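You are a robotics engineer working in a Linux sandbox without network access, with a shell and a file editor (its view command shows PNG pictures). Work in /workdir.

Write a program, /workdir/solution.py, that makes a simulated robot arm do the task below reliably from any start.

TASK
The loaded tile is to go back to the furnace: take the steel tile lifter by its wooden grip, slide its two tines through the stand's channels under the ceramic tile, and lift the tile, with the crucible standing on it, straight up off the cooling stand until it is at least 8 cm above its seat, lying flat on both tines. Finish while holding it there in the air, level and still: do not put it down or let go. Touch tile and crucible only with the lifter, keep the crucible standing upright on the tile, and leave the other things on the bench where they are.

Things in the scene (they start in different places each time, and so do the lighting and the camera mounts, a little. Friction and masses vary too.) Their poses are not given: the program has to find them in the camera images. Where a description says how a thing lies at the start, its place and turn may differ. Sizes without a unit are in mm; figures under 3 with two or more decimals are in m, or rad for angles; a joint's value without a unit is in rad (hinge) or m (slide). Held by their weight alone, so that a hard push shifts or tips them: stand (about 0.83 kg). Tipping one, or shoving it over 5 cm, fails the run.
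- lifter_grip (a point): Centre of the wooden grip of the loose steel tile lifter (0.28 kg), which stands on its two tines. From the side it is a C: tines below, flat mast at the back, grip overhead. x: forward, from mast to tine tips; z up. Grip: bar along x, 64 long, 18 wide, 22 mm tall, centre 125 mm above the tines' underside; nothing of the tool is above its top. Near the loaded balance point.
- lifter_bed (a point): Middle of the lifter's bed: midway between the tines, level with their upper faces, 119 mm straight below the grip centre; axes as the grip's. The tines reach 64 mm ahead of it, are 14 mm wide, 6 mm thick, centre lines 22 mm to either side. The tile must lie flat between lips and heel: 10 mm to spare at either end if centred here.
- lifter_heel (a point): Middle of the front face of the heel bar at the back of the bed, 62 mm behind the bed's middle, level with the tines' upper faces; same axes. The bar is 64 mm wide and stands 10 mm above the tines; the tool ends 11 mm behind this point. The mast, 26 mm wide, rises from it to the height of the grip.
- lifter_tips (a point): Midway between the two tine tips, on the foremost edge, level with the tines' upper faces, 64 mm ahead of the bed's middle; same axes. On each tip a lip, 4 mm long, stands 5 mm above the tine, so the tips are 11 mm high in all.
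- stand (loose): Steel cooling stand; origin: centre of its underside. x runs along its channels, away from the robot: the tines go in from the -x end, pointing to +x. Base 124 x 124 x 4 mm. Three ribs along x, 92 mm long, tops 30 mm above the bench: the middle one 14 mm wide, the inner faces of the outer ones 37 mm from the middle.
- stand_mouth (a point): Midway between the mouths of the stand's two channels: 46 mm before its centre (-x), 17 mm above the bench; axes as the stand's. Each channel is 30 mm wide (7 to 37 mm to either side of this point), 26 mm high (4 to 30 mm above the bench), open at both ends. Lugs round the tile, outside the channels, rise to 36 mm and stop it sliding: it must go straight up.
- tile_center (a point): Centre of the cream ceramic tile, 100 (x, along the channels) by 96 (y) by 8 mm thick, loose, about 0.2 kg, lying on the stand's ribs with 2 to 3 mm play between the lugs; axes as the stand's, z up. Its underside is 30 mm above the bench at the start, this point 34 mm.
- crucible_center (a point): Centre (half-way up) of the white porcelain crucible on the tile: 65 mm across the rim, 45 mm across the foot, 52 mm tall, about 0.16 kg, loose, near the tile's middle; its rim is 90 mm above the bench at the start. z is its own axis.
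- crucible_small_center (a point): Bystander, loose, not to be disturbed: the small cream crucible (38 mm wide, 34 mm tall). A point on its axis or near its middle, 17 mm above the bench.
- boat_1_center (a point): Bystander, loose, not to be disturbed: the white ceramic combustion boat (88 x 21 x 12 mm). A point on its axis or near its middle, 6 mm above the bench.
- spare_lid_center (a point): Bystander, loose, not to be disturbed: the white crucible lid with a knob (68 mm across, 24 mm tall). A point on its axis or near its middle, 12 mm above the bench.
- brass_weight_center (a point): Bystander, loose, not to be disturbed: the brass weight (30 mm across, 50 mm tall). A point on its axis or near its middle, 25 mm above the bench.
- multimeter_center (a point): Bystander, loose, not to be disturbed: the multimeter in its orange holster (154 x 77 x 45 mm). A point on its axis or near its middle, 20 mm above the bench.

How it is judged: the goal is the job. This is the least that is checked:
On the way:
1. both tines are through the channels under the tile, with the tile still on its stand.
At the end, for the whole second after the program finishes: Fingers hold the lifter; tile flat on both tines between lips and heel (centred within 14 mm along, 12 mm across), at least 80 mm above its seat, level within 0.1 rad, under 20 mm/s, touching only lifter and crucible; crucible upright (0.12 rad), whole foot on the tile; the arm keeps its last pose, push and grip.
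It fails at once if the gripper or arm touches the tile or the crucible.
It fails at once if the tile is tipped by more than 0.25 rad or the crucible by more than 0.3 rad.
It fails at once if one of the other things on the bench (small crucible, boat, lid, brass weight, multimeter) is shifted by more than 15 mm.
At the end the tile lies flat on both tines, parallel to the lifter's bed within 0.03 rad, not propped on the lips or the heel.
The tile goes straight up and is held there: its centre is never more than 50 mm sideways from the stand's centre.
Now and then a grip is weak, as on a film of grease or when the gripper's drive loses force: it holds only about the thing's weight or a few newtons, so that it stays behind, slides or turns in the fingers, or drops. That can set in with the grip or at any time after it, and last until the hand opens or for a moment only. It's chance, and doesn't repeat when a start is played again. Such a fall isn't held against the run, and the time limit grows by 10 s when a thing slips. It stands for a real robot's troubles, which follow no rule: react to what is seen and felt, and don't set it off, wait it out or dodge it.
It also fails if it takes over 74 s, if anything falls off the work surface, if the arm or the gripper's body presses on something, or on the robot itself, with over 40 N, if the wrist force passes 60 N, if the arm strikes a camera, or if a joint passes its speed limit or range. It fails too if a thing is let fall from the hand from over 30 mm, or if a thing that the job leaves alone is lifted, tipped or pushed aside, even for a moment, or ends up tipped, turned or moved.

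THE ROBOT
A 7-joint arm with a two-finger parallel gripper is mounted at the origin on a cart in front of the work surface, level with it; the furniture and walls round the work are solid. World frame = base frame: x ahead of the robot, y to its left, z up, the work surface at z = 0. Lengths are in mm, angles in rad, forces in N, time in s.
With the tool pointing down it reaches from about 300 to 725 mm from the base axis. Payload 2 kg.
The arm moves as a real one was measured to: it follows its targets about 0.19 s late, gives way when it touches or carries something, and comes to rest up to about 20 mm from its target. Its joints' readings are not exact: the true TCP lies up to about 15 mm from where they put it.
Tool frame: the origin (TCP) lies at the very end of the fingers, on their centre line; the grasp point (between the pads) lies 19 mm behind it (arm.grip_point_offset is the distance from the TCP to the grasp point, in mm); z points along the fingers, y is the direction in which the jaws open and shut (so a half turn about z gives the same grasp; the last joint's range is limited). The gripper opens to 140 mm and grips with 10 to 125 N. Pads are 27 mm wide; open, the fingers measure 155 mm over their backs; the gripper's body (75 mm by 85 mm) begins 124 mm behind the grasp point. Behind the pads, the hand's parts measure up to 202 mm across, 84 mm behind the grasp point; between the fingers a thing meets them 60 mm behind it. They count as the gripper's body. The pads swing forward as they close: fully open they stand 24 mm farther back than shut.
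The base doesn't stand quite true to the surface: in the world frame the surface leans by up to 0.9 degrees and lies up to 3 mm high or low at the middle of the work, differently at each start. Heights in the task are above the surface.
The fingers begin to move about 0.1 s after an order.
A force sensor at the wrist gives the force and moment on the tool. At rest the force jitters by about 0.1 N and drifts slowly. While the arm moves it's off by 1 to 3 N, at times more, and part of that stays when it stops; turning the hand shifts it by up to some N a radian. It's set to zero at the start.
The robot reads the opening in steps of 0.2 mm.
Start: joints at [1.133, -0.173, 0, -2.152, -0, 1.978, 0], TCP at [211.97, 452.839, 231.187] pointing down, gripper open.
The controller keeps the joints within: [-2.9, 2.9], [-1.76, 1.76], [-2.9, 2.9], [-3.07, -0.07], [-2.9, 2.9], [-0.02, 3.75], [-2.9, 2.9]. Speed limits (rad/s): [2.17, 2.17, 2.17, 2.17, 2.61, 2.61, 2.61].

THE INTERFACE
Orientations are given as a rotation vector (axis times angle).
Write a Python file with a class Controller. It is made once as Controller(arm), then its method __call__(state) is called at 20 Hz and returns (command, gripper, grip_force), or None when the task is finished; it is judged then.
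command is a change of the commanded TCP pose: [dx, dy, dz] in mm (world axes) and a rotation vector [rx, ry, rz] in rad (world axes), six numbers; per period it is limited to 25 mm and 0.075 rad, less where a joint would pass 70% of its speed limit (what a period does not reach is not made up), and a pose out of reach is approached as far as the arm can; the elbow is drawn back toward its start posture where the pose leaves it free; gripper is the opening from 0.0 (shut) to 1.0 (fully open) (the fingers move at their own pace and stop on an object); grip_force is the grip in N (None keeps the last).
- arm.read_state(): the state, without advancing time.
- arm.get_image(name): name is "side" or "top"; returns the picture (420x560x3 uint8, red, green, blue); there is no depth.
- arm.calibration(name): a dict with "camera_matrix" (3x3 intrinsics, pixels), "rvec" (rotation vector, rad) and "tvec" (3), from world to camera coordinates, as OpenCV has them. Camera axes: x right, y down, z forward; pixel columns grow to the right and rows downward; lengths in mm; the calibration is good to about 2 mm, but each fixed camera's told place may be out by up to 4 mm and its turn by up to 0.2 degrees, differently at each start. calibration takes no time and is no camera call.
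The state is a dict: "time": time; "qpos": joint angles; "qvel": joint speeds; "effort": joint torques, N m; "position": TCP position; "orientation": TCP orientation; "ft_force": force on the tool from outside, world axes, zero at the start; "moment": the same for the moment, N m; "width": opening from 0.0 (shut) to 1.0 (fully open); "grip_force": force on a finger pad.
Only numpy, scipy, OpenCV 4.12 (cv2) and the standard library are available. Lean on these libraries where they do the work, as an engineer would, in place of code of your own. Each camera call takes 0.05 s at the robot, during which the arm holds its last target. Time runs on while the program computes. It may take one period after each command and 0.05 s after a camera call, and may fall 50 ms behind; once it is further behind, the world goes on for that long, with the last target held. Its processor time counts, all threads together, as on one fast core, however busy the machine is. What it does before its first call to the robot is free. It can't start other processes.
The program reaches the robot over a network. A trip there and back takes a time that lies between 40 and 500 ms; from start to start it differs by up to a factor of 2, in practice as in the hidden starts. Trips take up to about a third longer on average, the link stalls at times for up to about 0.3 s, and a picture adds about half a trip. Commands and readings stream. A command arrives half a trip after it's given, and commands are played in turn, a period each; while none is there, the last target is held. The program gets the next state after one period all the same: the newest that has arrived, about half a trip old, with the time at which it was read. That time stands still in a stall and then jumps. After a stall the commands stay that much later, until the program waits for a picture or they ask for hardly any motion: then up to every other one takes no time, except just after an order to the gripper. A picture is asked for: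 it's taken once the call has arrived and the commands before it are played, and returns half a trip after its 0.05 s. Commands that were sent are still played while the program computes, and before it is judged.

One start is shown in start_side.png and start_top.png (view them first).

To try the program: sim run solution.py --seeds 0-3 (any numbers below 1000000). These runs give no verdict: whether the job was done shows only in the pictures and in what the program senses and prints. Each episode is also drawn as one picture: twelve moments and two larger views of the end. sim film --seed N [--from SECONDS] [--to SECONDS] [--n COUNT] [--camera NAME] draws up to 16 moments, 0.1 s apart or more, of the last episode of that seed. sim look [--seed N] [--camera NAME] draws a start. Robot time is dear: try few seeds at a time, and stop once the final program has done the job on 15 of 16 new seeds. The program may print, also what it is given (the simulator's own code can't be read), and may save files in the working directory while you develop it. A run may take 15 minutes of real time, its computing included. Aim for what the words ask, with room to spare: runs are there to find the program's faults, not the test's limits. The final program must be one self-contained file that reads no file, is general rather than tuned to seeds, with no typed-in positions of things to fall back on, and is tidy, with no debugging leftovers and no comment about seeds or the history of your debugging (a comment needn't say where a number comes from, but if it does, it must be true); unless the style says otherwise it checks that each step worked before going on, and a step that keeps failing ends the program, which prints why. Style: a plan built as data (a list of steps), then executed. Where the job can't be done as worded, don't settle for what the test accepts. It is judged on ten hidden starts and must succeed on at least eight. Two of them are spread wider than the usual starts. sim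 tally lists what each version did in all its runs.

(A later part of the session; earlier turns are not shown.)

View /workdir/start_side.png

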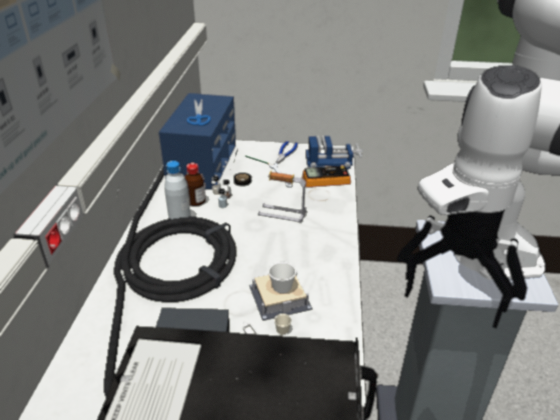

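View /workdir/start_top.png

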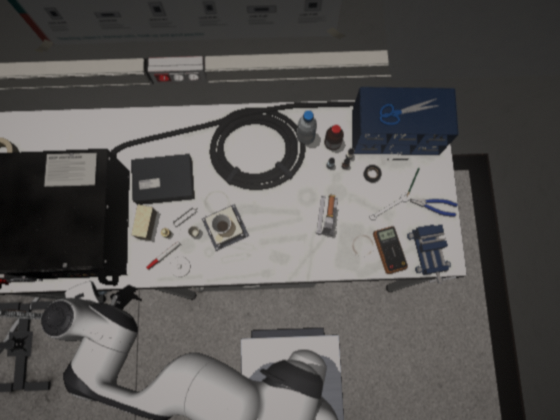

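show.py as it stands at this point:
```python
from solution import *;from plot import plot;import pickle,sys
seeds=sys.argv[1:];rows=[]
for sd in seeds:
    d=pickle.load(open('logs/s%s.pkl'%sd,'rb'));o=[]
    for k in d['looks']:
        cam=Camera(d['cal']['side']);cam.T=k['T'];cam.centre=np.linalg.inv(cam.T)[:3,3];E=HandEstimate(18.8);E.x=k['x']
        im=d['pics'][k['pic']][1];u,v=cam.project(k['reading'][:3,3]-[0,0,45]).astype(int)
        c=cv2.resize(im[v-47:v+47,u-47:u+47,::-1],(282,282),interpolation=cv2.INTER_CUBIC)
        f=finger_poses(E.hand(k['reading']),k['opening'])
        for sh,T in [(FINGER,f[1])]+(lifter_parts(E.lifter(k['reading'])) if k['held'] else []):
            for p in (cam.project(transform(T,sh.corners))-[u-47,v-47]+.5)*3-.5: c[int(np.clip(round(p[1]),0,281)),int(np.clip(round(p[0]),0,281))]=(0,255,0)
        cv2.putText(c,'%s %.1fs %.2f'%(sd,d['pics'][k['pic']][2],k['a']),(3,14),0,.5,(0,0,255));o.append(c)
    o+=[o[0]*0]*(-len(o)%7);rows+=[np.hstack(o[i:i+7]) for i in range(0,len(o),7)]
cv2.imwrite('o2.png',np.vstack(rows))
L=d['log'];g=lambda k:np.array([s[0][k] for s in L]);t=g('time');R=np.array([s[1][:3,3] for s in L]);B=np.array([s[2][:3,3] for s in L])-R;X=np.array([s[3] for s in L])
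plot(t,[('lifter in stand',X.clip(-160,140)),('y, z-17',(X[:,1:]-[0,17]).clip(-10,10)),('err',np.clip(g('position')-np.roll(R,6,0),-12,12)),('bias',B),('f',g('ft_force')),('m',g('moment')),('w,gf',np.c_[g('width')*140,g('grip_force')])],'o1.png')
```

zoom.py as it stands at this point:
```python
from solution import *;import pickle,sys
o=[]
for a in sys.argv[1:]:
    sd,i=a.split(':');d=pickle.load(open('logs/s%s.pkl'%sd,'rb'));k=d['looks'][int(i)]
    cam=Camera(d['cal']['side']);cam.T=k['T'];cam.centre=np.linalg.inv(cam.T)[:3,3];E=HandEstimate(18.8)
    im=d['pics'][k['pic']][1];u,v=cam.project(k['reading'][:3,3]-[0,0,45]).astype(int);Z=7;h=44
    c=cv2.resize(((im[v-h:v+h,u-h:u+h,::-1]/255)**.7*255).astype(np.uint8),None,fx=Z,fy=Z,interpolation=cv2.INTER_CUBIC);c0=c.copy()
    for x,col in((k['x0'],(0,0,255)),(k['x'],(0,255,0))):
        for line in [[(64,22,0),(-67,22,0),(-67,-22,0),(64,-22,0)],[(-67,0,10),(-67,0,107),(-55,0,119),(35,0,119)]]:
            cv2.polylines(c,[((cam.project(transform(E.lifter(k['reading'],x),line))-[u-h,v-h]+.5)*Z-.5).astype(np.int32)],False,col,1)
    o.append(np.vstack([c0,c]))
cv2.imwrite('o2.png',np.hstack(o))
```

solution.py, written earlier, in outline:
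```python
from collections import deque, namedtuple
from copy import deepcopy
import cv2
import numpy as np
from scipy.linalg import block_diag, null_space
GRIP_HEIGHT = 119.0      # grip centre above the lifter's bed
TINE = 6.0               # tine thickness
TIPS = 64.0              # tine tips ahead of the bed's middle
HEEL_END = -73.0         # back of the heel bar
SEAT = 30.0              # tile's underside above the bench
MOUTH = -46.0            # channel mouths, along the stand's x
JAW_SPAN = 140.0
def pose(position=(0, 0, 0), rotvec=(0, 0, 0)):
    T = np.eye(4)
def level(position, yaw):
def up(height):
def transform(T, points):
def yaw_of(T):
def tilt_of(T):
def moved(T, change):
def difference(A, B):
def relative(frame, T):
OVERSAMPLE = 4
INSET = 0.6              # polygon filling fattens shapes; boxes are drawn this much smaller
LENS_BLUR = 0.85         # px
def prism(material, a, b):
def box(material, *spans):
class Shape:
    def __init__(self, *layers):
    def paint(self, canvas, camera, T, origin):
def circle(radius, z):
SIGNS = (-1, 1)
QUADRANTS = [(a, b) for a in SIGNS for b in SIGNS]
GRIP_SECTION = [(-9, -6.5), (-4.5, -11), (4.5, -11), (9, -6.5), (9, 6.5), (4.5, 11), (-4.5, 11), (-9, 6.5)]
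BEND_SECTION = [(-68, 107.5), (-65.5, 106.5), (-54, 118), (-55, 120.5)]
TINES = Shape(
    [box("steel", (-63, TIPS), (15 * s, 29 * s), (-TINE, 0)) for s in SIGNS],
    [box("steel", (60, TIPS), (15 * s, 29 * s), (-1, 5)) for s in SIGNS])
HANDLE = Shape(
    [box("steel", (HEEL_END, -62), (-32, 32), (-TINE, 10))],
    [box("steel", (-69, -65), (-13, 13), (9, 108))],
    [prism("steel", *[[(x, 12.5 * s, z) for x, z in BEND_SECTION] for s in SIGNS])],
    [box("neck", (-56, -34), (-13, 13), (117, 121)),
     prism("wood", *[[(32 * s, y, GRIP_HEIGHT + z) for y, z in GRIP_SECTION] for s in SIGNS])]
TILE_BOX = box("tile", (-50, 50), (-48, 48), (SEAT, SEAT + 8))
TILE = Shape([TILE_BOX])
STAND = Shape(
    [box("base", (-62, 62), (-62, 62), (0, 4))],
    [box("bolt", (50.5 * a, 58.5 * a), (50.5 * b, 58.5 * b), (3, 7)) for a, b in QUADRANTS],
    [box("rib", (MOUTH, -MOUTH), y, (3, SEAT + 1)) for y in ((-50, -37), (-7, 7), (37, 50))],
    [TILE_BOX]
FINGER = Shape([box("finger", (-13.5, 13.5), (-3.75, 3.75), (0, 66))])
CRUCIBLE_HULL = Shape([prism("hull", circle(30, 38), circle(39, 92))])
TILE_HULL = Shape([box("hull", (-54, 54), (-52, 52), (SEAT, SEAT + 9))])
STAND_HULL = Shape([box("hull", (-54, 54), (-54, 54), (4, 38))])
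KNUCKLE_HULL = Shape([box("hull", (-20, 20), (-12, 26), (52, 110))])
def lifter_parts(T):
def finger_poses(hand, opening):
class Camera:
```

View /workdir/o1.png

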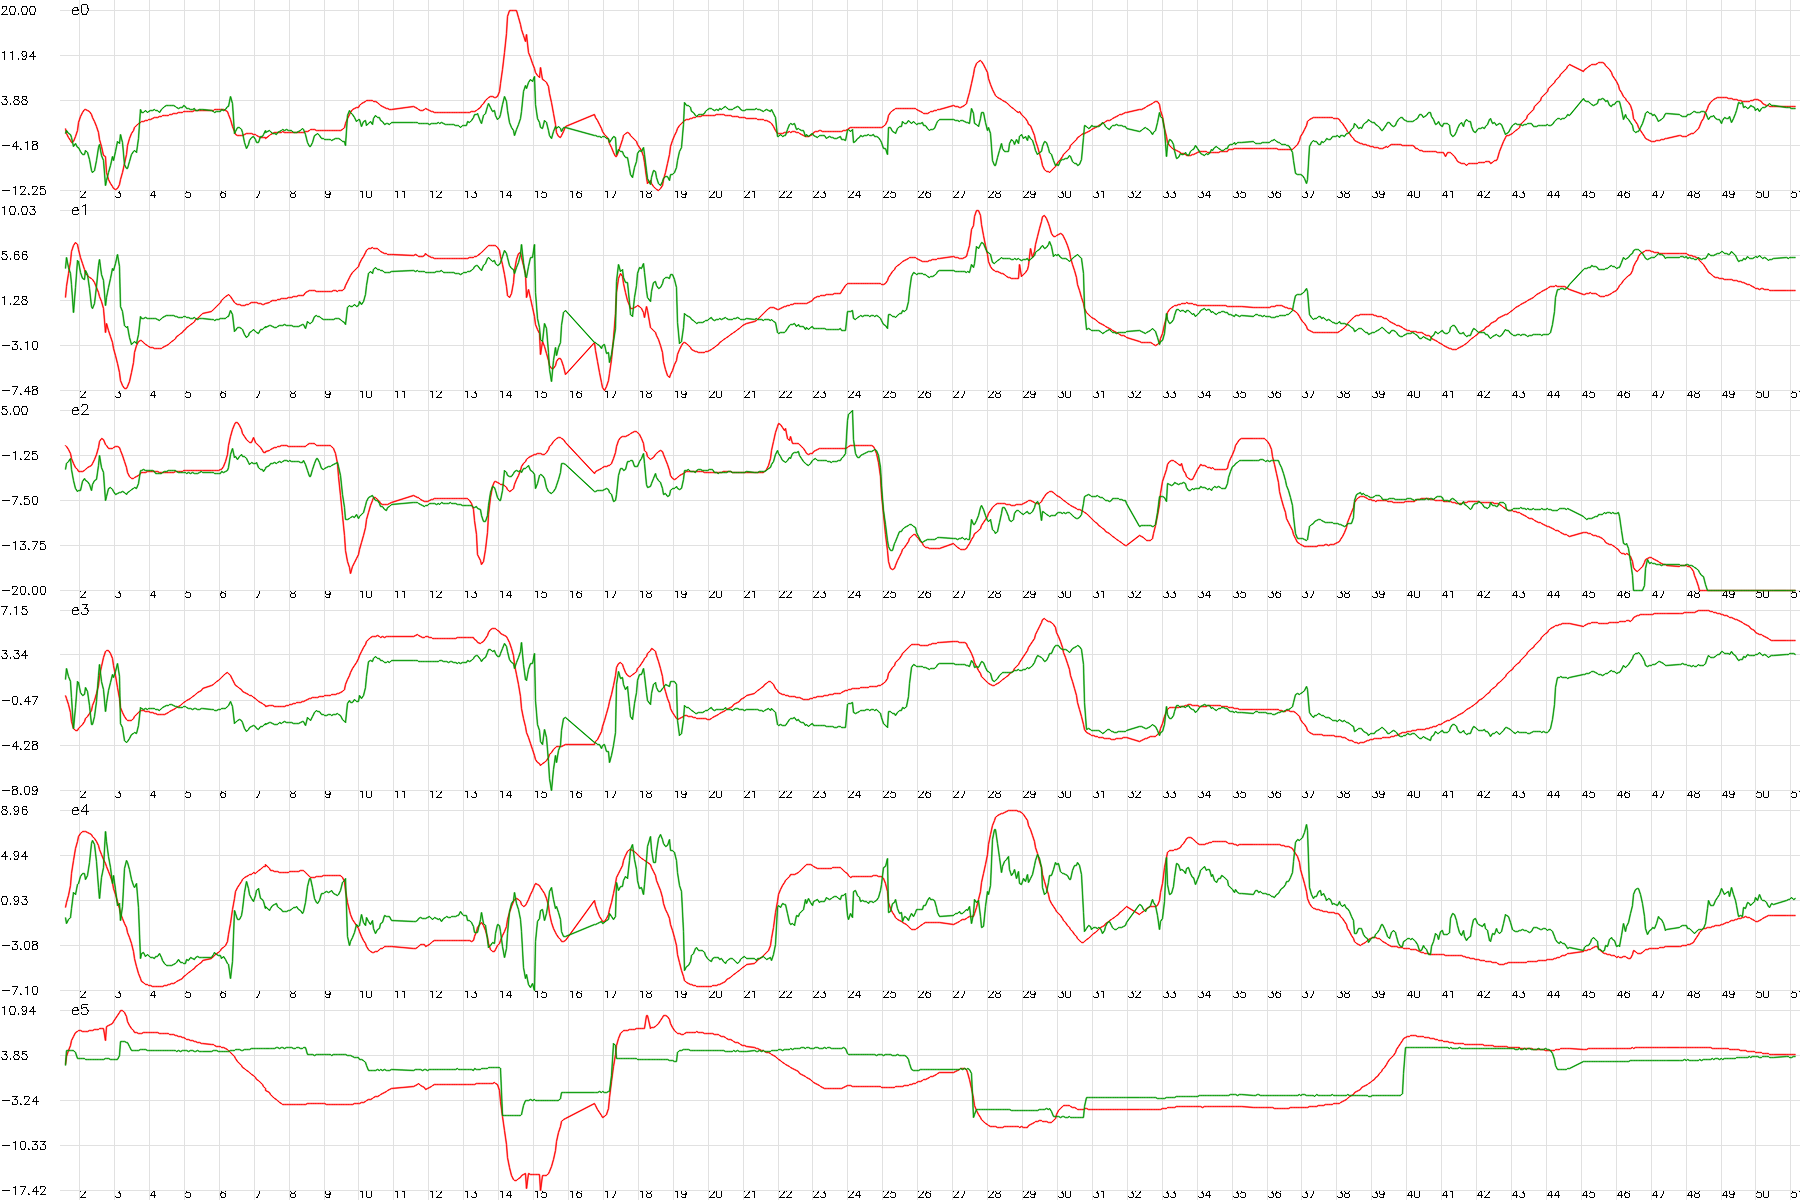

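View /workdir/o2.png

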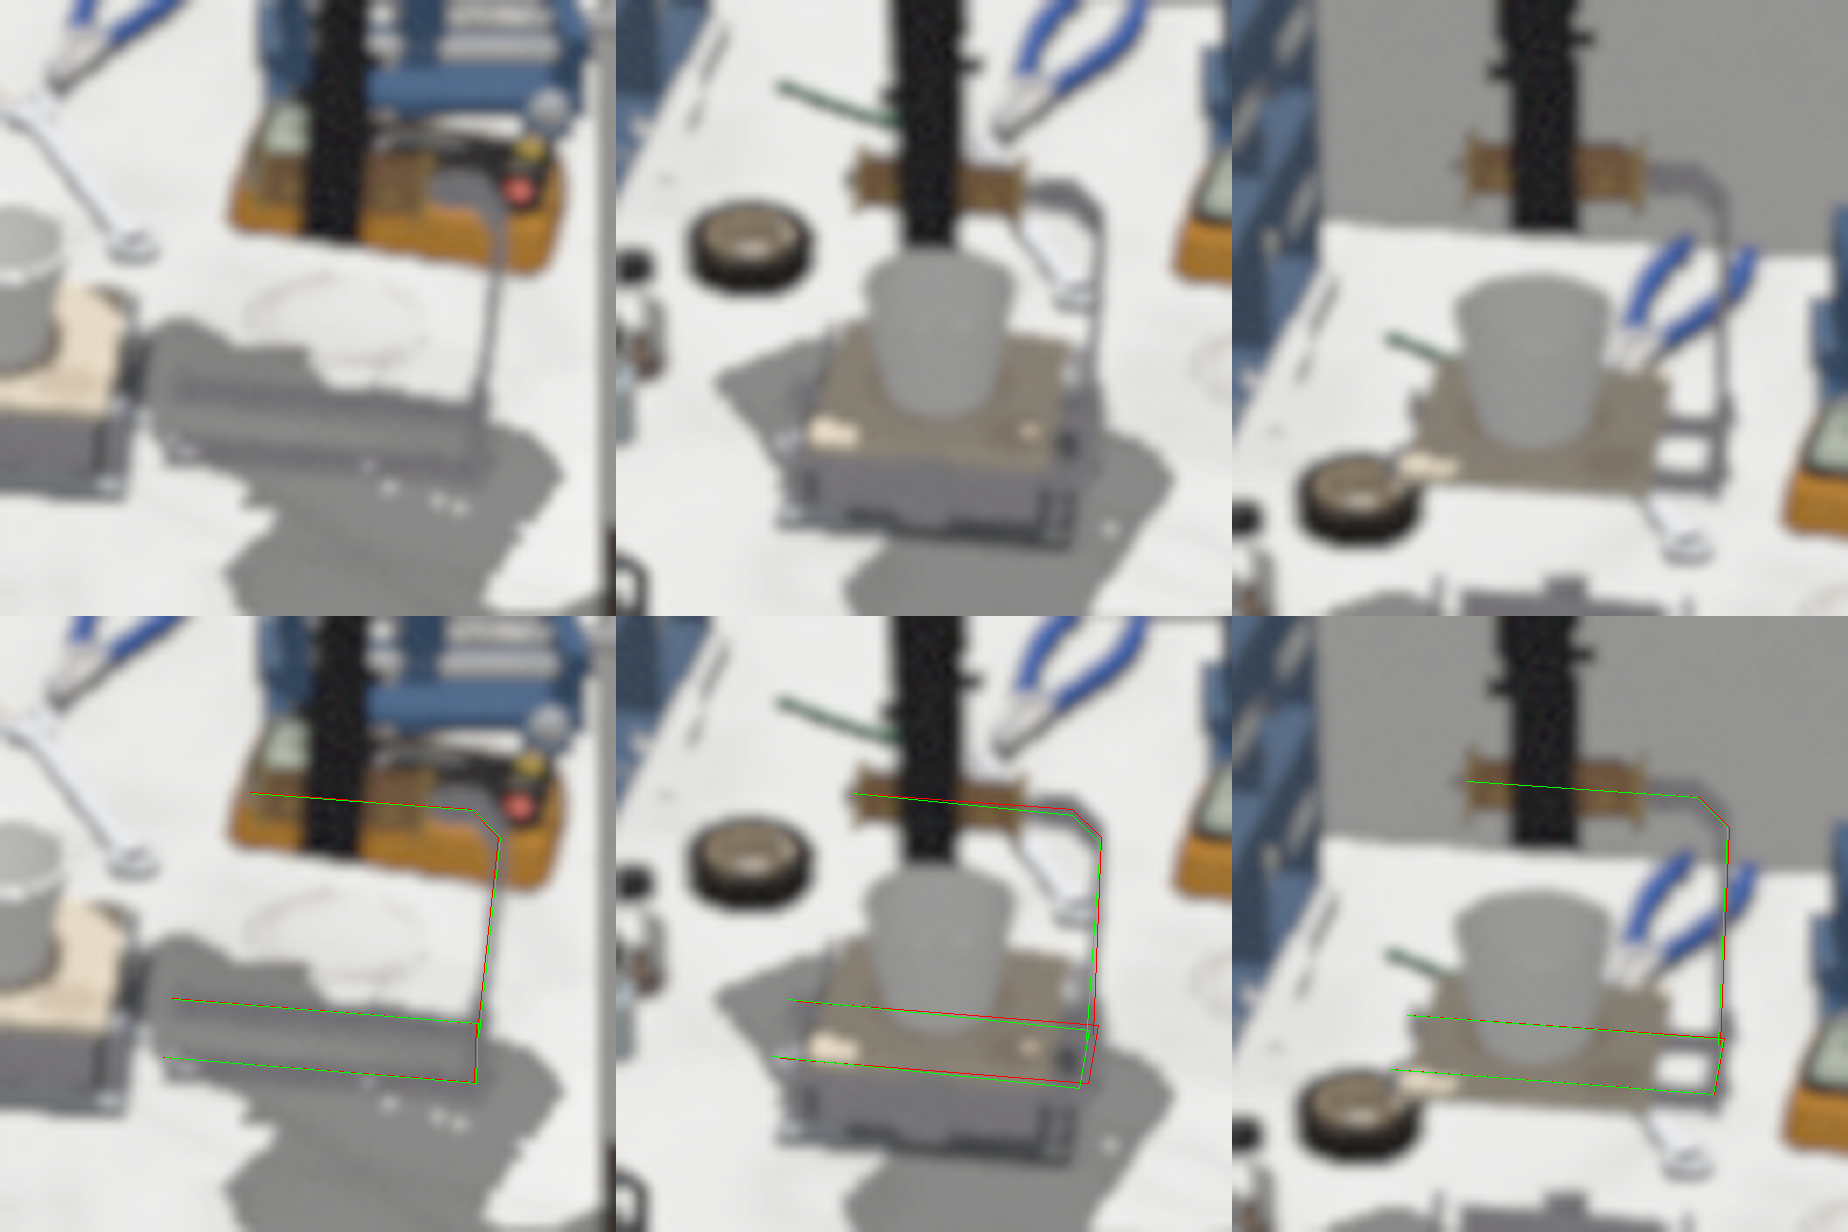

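```bash
cd /workdir; mv logs/d0d86b93.pkl logs/s0.pkl; python3 show.py 11 1 0; cp o2.png o3.png; python3 zoom.py 0:4 0:6
```

View /workdir/o3.png

View /workdir/o2.png

View /workdir/o1.png

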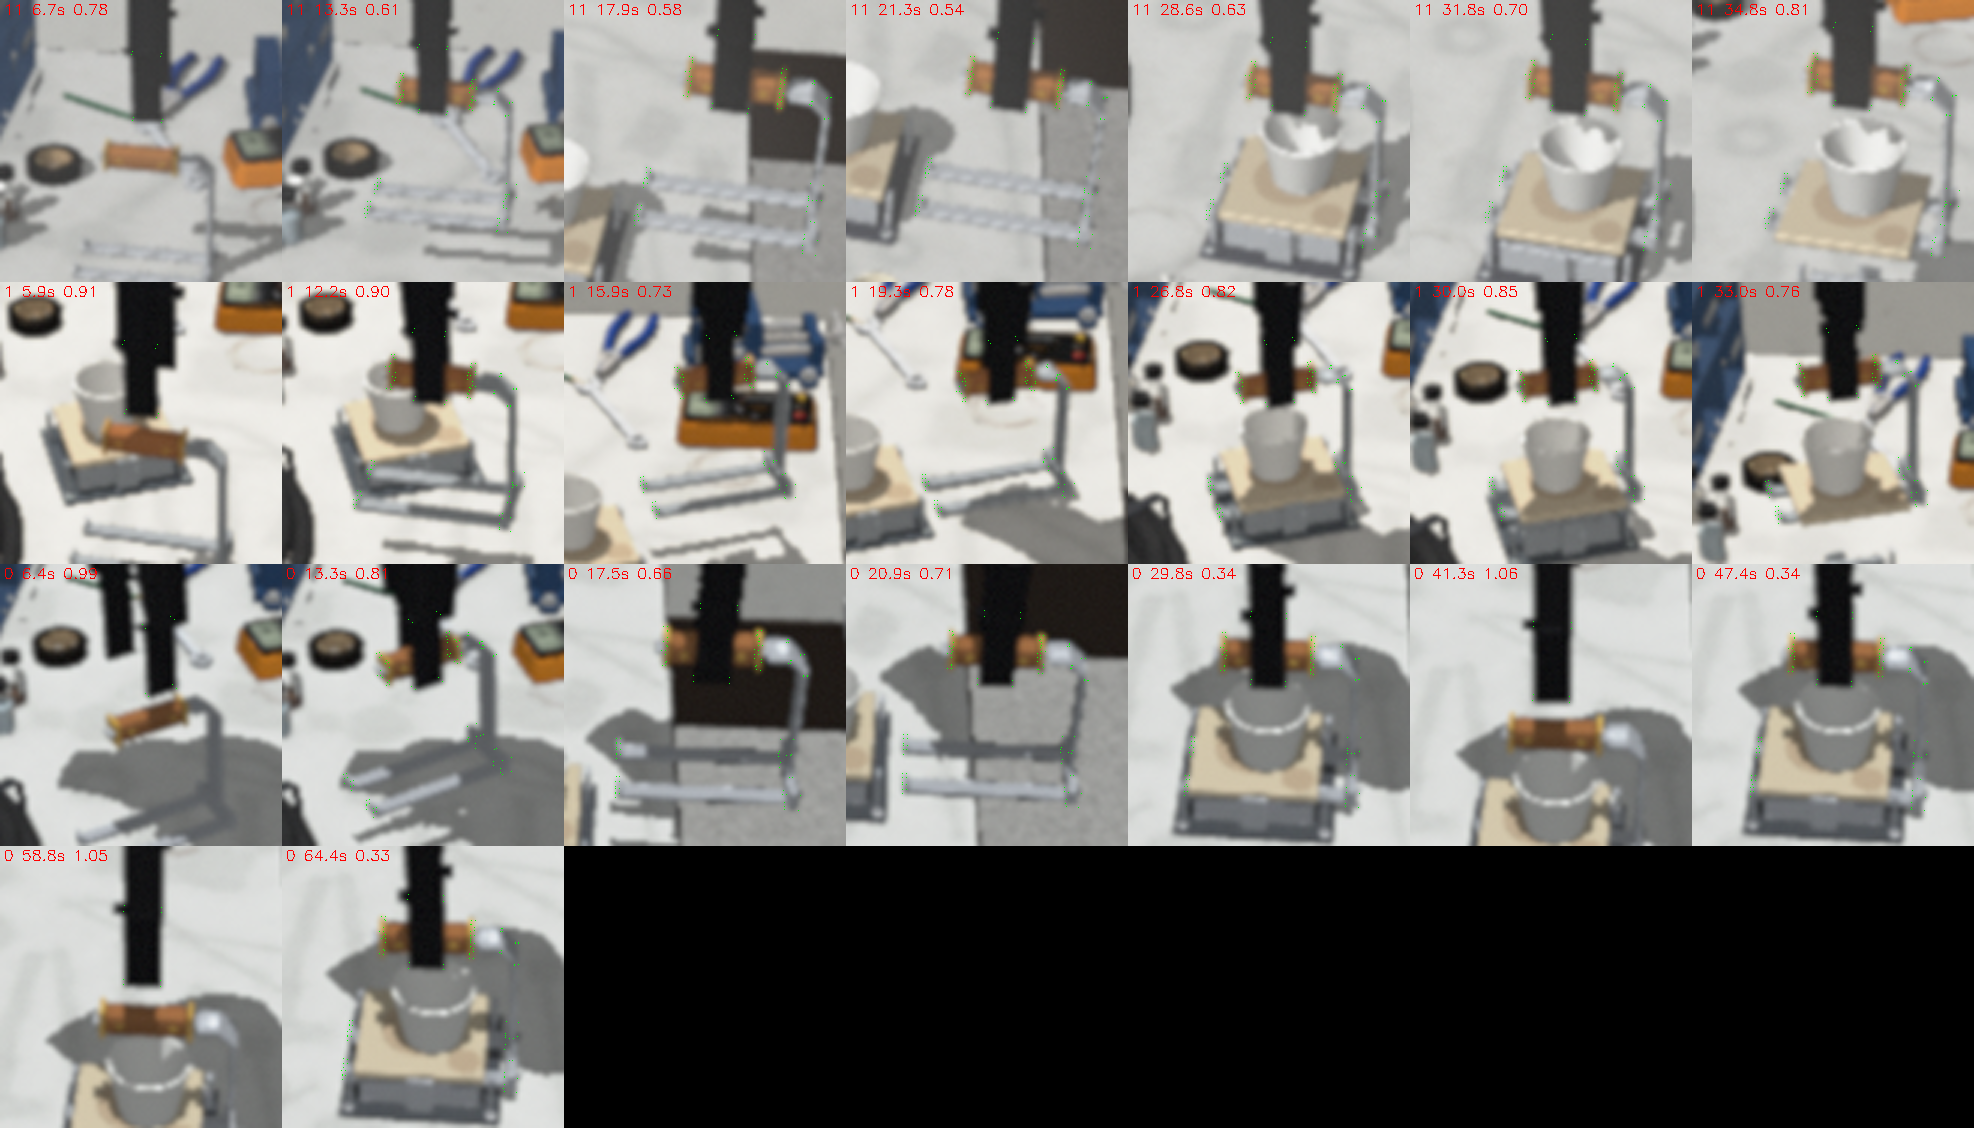

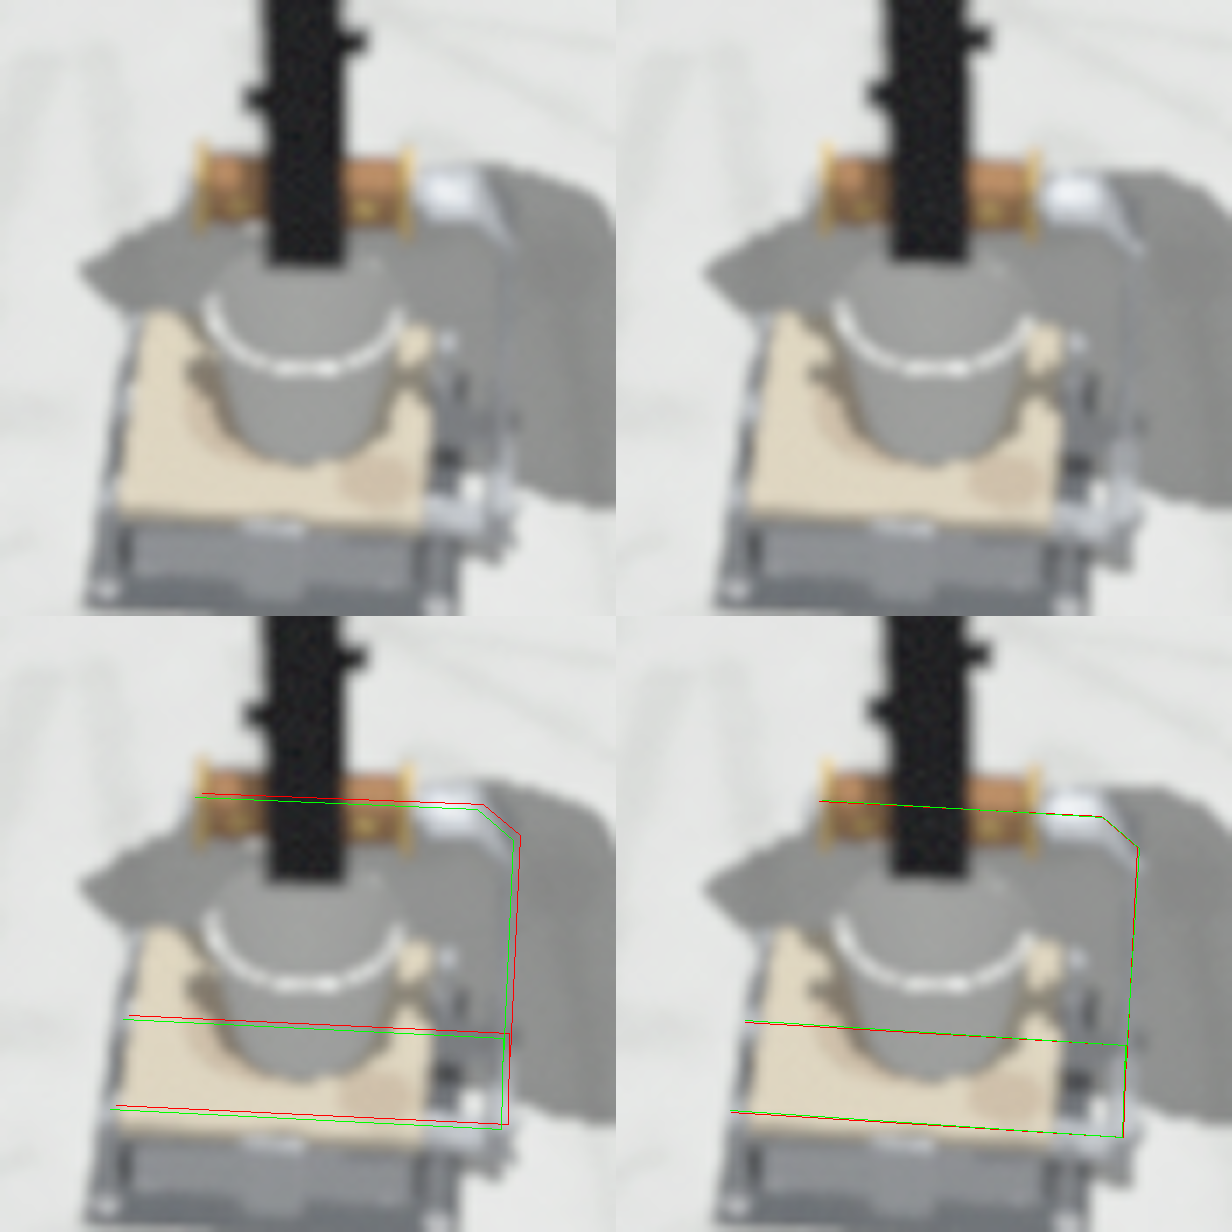

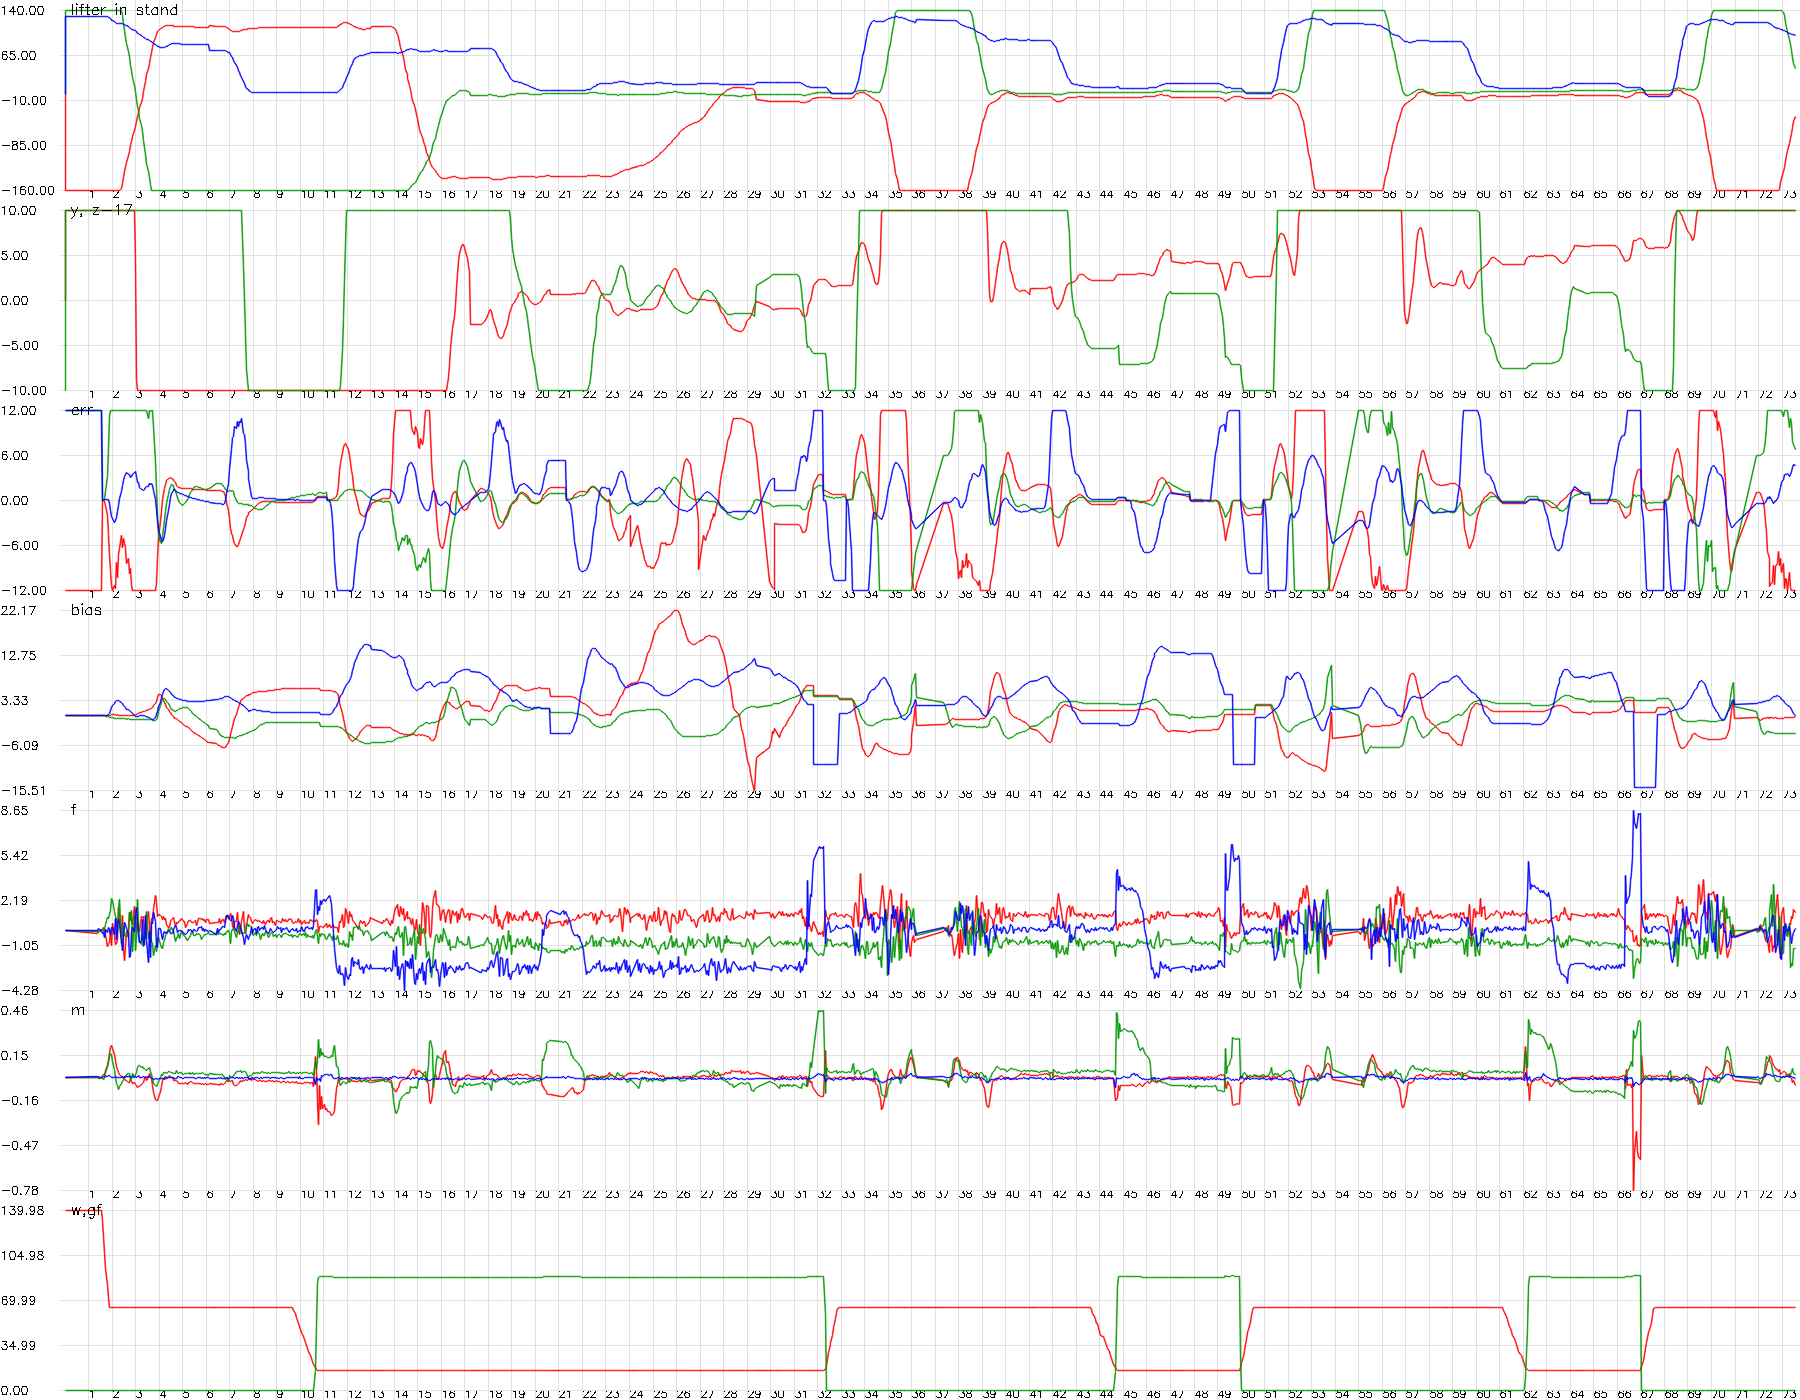

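```bash
cd /workdir; cat > t4.py <<'E'
from solution import *;import pickle,sys
np.set_printoptions(precision=1,suppress=True,linewidth=200)
rng=np.random.default_rng(0);A=[]
for i in range(20):
    d=pickle.load(open('data/s%d.pkl'%i,'rb')); cams={n:Camera(d['c'+n]) for n in('top','side')}
    S=search_stand(cams,d);L=search_lifter(cams,d);S,a=locate_stand(cams,d,S,L);L,b=locate_lifter(cams,d,S,L)
    r=np.array([difference(refine_stand(cams['side'],d['side'],moved(S,rng.normal(size=6)*[3,4,0,0,0,.02]),L)[0],S)[[0,1,5]]*[1,1,57] for _ in range(6)])
    print(i,r.mean(0),r.std(0));A.append(r.std(0))
print(np.mean(A,0))
E
OMP_NUM_THREADS=1 python3 t4.py; python3 - <<'E'
import pickle,numpy as np
np.set_printoptions(precision=2,suppress=True,linewidth=200)
L=pickle.load(open('logs/s0.pkl','rb'))['log'];t=np.array([s[0]['time'] for s in L]);P=np.array([s[0]['position'][0] for s in L]);C=np.array([s[2][0,3] for s in L])
print('stale',t[1:][np.diff(t)==0])
i=np.flatnonzero((t>23)&(t<30.5));print(np.c_[t[i],np.diff(t)[i-1],C[i],P[i],C[i-7]-P[i]][::2])
E
```

```text
0 [-0.  -0.4  0.1] [0.1 0.4 0. ]
1 [-0.6  0.9  0.2] [0.3 1.  0. ]
2 [-0.2 -0.8 -0. ] [0.3 0.7 0. ]
3 [ 0.  -0.2  0. ] [0.1 1.3 0. ]
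4 [ 0.8 -0.8  0.4] [0.3 0.5 0. ]
5 [0.3 1.3 0.2] [0.2 1.2 0.1]
6 [ 0.3 -0.1  0.1] [0.2 0.3 0. ]
7 [ 0.2 -2.1  0.1] [0.2 0.7 0. ]
8 [ 0.1 -0.7 -0.1] [0.2 0.1 0.1]
9 [-0.1  0.1  0.2] [0.1 0.9 0.3]
10 [ 0.  -0.   0.1] [0.1 0.5 0.1]
11 [ 0.1 -0.3  0. ] [0.1 0.4 0. ]
12 [ 0.3 -0.1  0.1] [0.3 0.3 0. ]
13 [-0.1 -1.2  0.3] [0.4 0.2 0.1]
14 [ 0.1  0.5 -0.1] [0.2 0.9 0.2]
15 [-0.2 -0.9 -0. ] [0.1 0.2 0. ]
16 [ 0.5 -0.9 -0.3] [0.2 0.6 0.4]
17 [ 0.   0.7 -0. ] [0.  0.4 0. ]
18 [-0.1  0.5 -0.1] [0.3 0.8 0. ]
19 [ 0.1  0.3 -0.1] [0.1 0.6 0.1]
[0.2 0.6 0.1]
stale [ 0.   24.06 24.06 24.06 24.06 26.92 26.92 26.92 28.42 28.42 28.42 28.42 30.15 30.15 30.15 31.82 31.82 31.82 43.88 43.88 45.35 50.73 50.73 61.71 65.57 65.57]
[[ 23.02   0.05 326.43 320.59   0.19]
 [ 23.13   0.05 328.92 320.61   0.09]
 [ 23.23   0.05 331.9  321.2    1.39]
 [ 23.33   0.05 334.84 322.49   2.67]
 [ 23.43   0.05 337.12 324.09   3.61]
 [ 23.52   0.04 338.77 325.81   4.28]
 [ 23.63   0.05 339.97 328.21   5.27]
 [ 23.73   0.05 341.33 330.28   5.8 ]
 [ 23.81   0.02 343.24 331.59   6.39]
 [ 23.93   0.06 345.67 333.16   6.17]
 [ 24.03   0.05 348.42 334.17   6.43]
 [ 24.06   0.   351.14 334.43   7.75]
 [ 24.06   0.   353.64 334.43   9.9 ]
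 [ 24.32   0.27 356.26 338.44   8.63]
 [ 24.43   0.04 359.67 339.55  10.34]
 [ 24.53   0.05 363.52 340.25  12.13]
 [ 24.62   0.04 367.54 341.36  13.52]
 [ 24.73   0.04 371.54 343.19  14.68]
 [ 24.83   0.06 375.48 345.51  16.05]
 [ 24.93   0.04 379.52 347.63  17.88]
 [ 25.02   0.04 383.43 350.23  19.27]
 [ 25.12   0.05 387.85 353.17  20.37]
 [ 25.23   0.04 392.72 356.65  20.82]
 [ 25.33   0.06 397.33 360.72  20.7 ]
 [ 25.43   0.05 401.84 364.2   21.09]
 [ 25.53   0.06 406.2  368.25  21.98]
 [ 25.63   0.06 409.99 372.07  23.06]
 [ 25.73   0.05 412.9  376.23  23.44]
 [ 25.83   0.05 415.02 380.55  23.57]
 [ 25.93   0.05 416.6  384.95  23.31]
 [ 26.02   0.04 418.09 388.97  22.58]
 [ 26.13   0.05 419.23 393.65  20.39]
 [ 26.23   0.04 420.43 397.31  18.54]
 [ 26.33   0.07 421.7  400.94  16.36]
 [ 26.43   0.05 423.87 403.38  15.26]
 [ 26.52   0.05 426.92 405.53  14.24]
 [ 26.62   0.03 430.61 407.23  13.91]
 [ 26.73   0.05 434.61 409.15  13.55]
 [ 26.83   0.06 438.96 410.84  14.43]
 [ 26.92   0.03 443.63 412.47  16.19]
 [ 26.92   0.   447.82 412.47  20.07]
 [ 27.13   0.22 452.47 419.14  17.65]
 [ 27.22   0.04 457.17 422.63  18.6 ]
 [ 27.32   0.05 461.5  427.78  17.95]
 [ 27.42   0.04 465.21 432.47  17.45]
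 [ 27.52   0.04 467.92 438.05  16.77]
 [ 27.62   0.03 470.19 442.59  16.75]
 [ 27.73   0.05 471.58 448.18  15.24]
 [ 27.83   0.07 472.38 452.85  13.68]
 [ 27.93   0.04 472.35 456.93  12.06]
 [ 28.02   0.04 470.83 460.78  10.13]
 [ 28.12   0.05 468.67 463.91   8.38]
 [ 28.23   0.04 466.08 466.41   6.01]
 [ 28.32   0.05 463.2  468.32   3.37]
 [ 28.42   0.04 460.04 469.39   0.4 ]
 [ 28.42   0.   460.04 469.39  -2.05]
 [ 28.42   0.   460.04 469.39  -4.69]
 [ 28.73   0.04 457.25 469.39  -7.8 ]
 [ 28.82   0.06 454.49 469.33  -9.29]
 [ 28.92   0.03 451.8  469.17  -9.13]
 [ 29.02   0.04 449.18 468.97 -10.33]
 [ 29.13   0.05 446.59 468.81 -12.95]
 [ 29.23   0.04 444.29 468.14 -14.99]
 [ 29.33   0.05 443.03 465.9  -15.4 ]
 [ 29.97   0.58 443.25 447.6    0.28]
 [ 30.07   0.06 446.48 446.85  -1.48]
 [ 30.15   0.03 447.11 446.66  -3.11]
 [ 30.15   0.   447.11 446.66  -5.6 ]
 [ 30.38   0.23 445.4  446.61  -1.74]
 [ 30.48   0.05 446.61 446.61  -0.51]]
```

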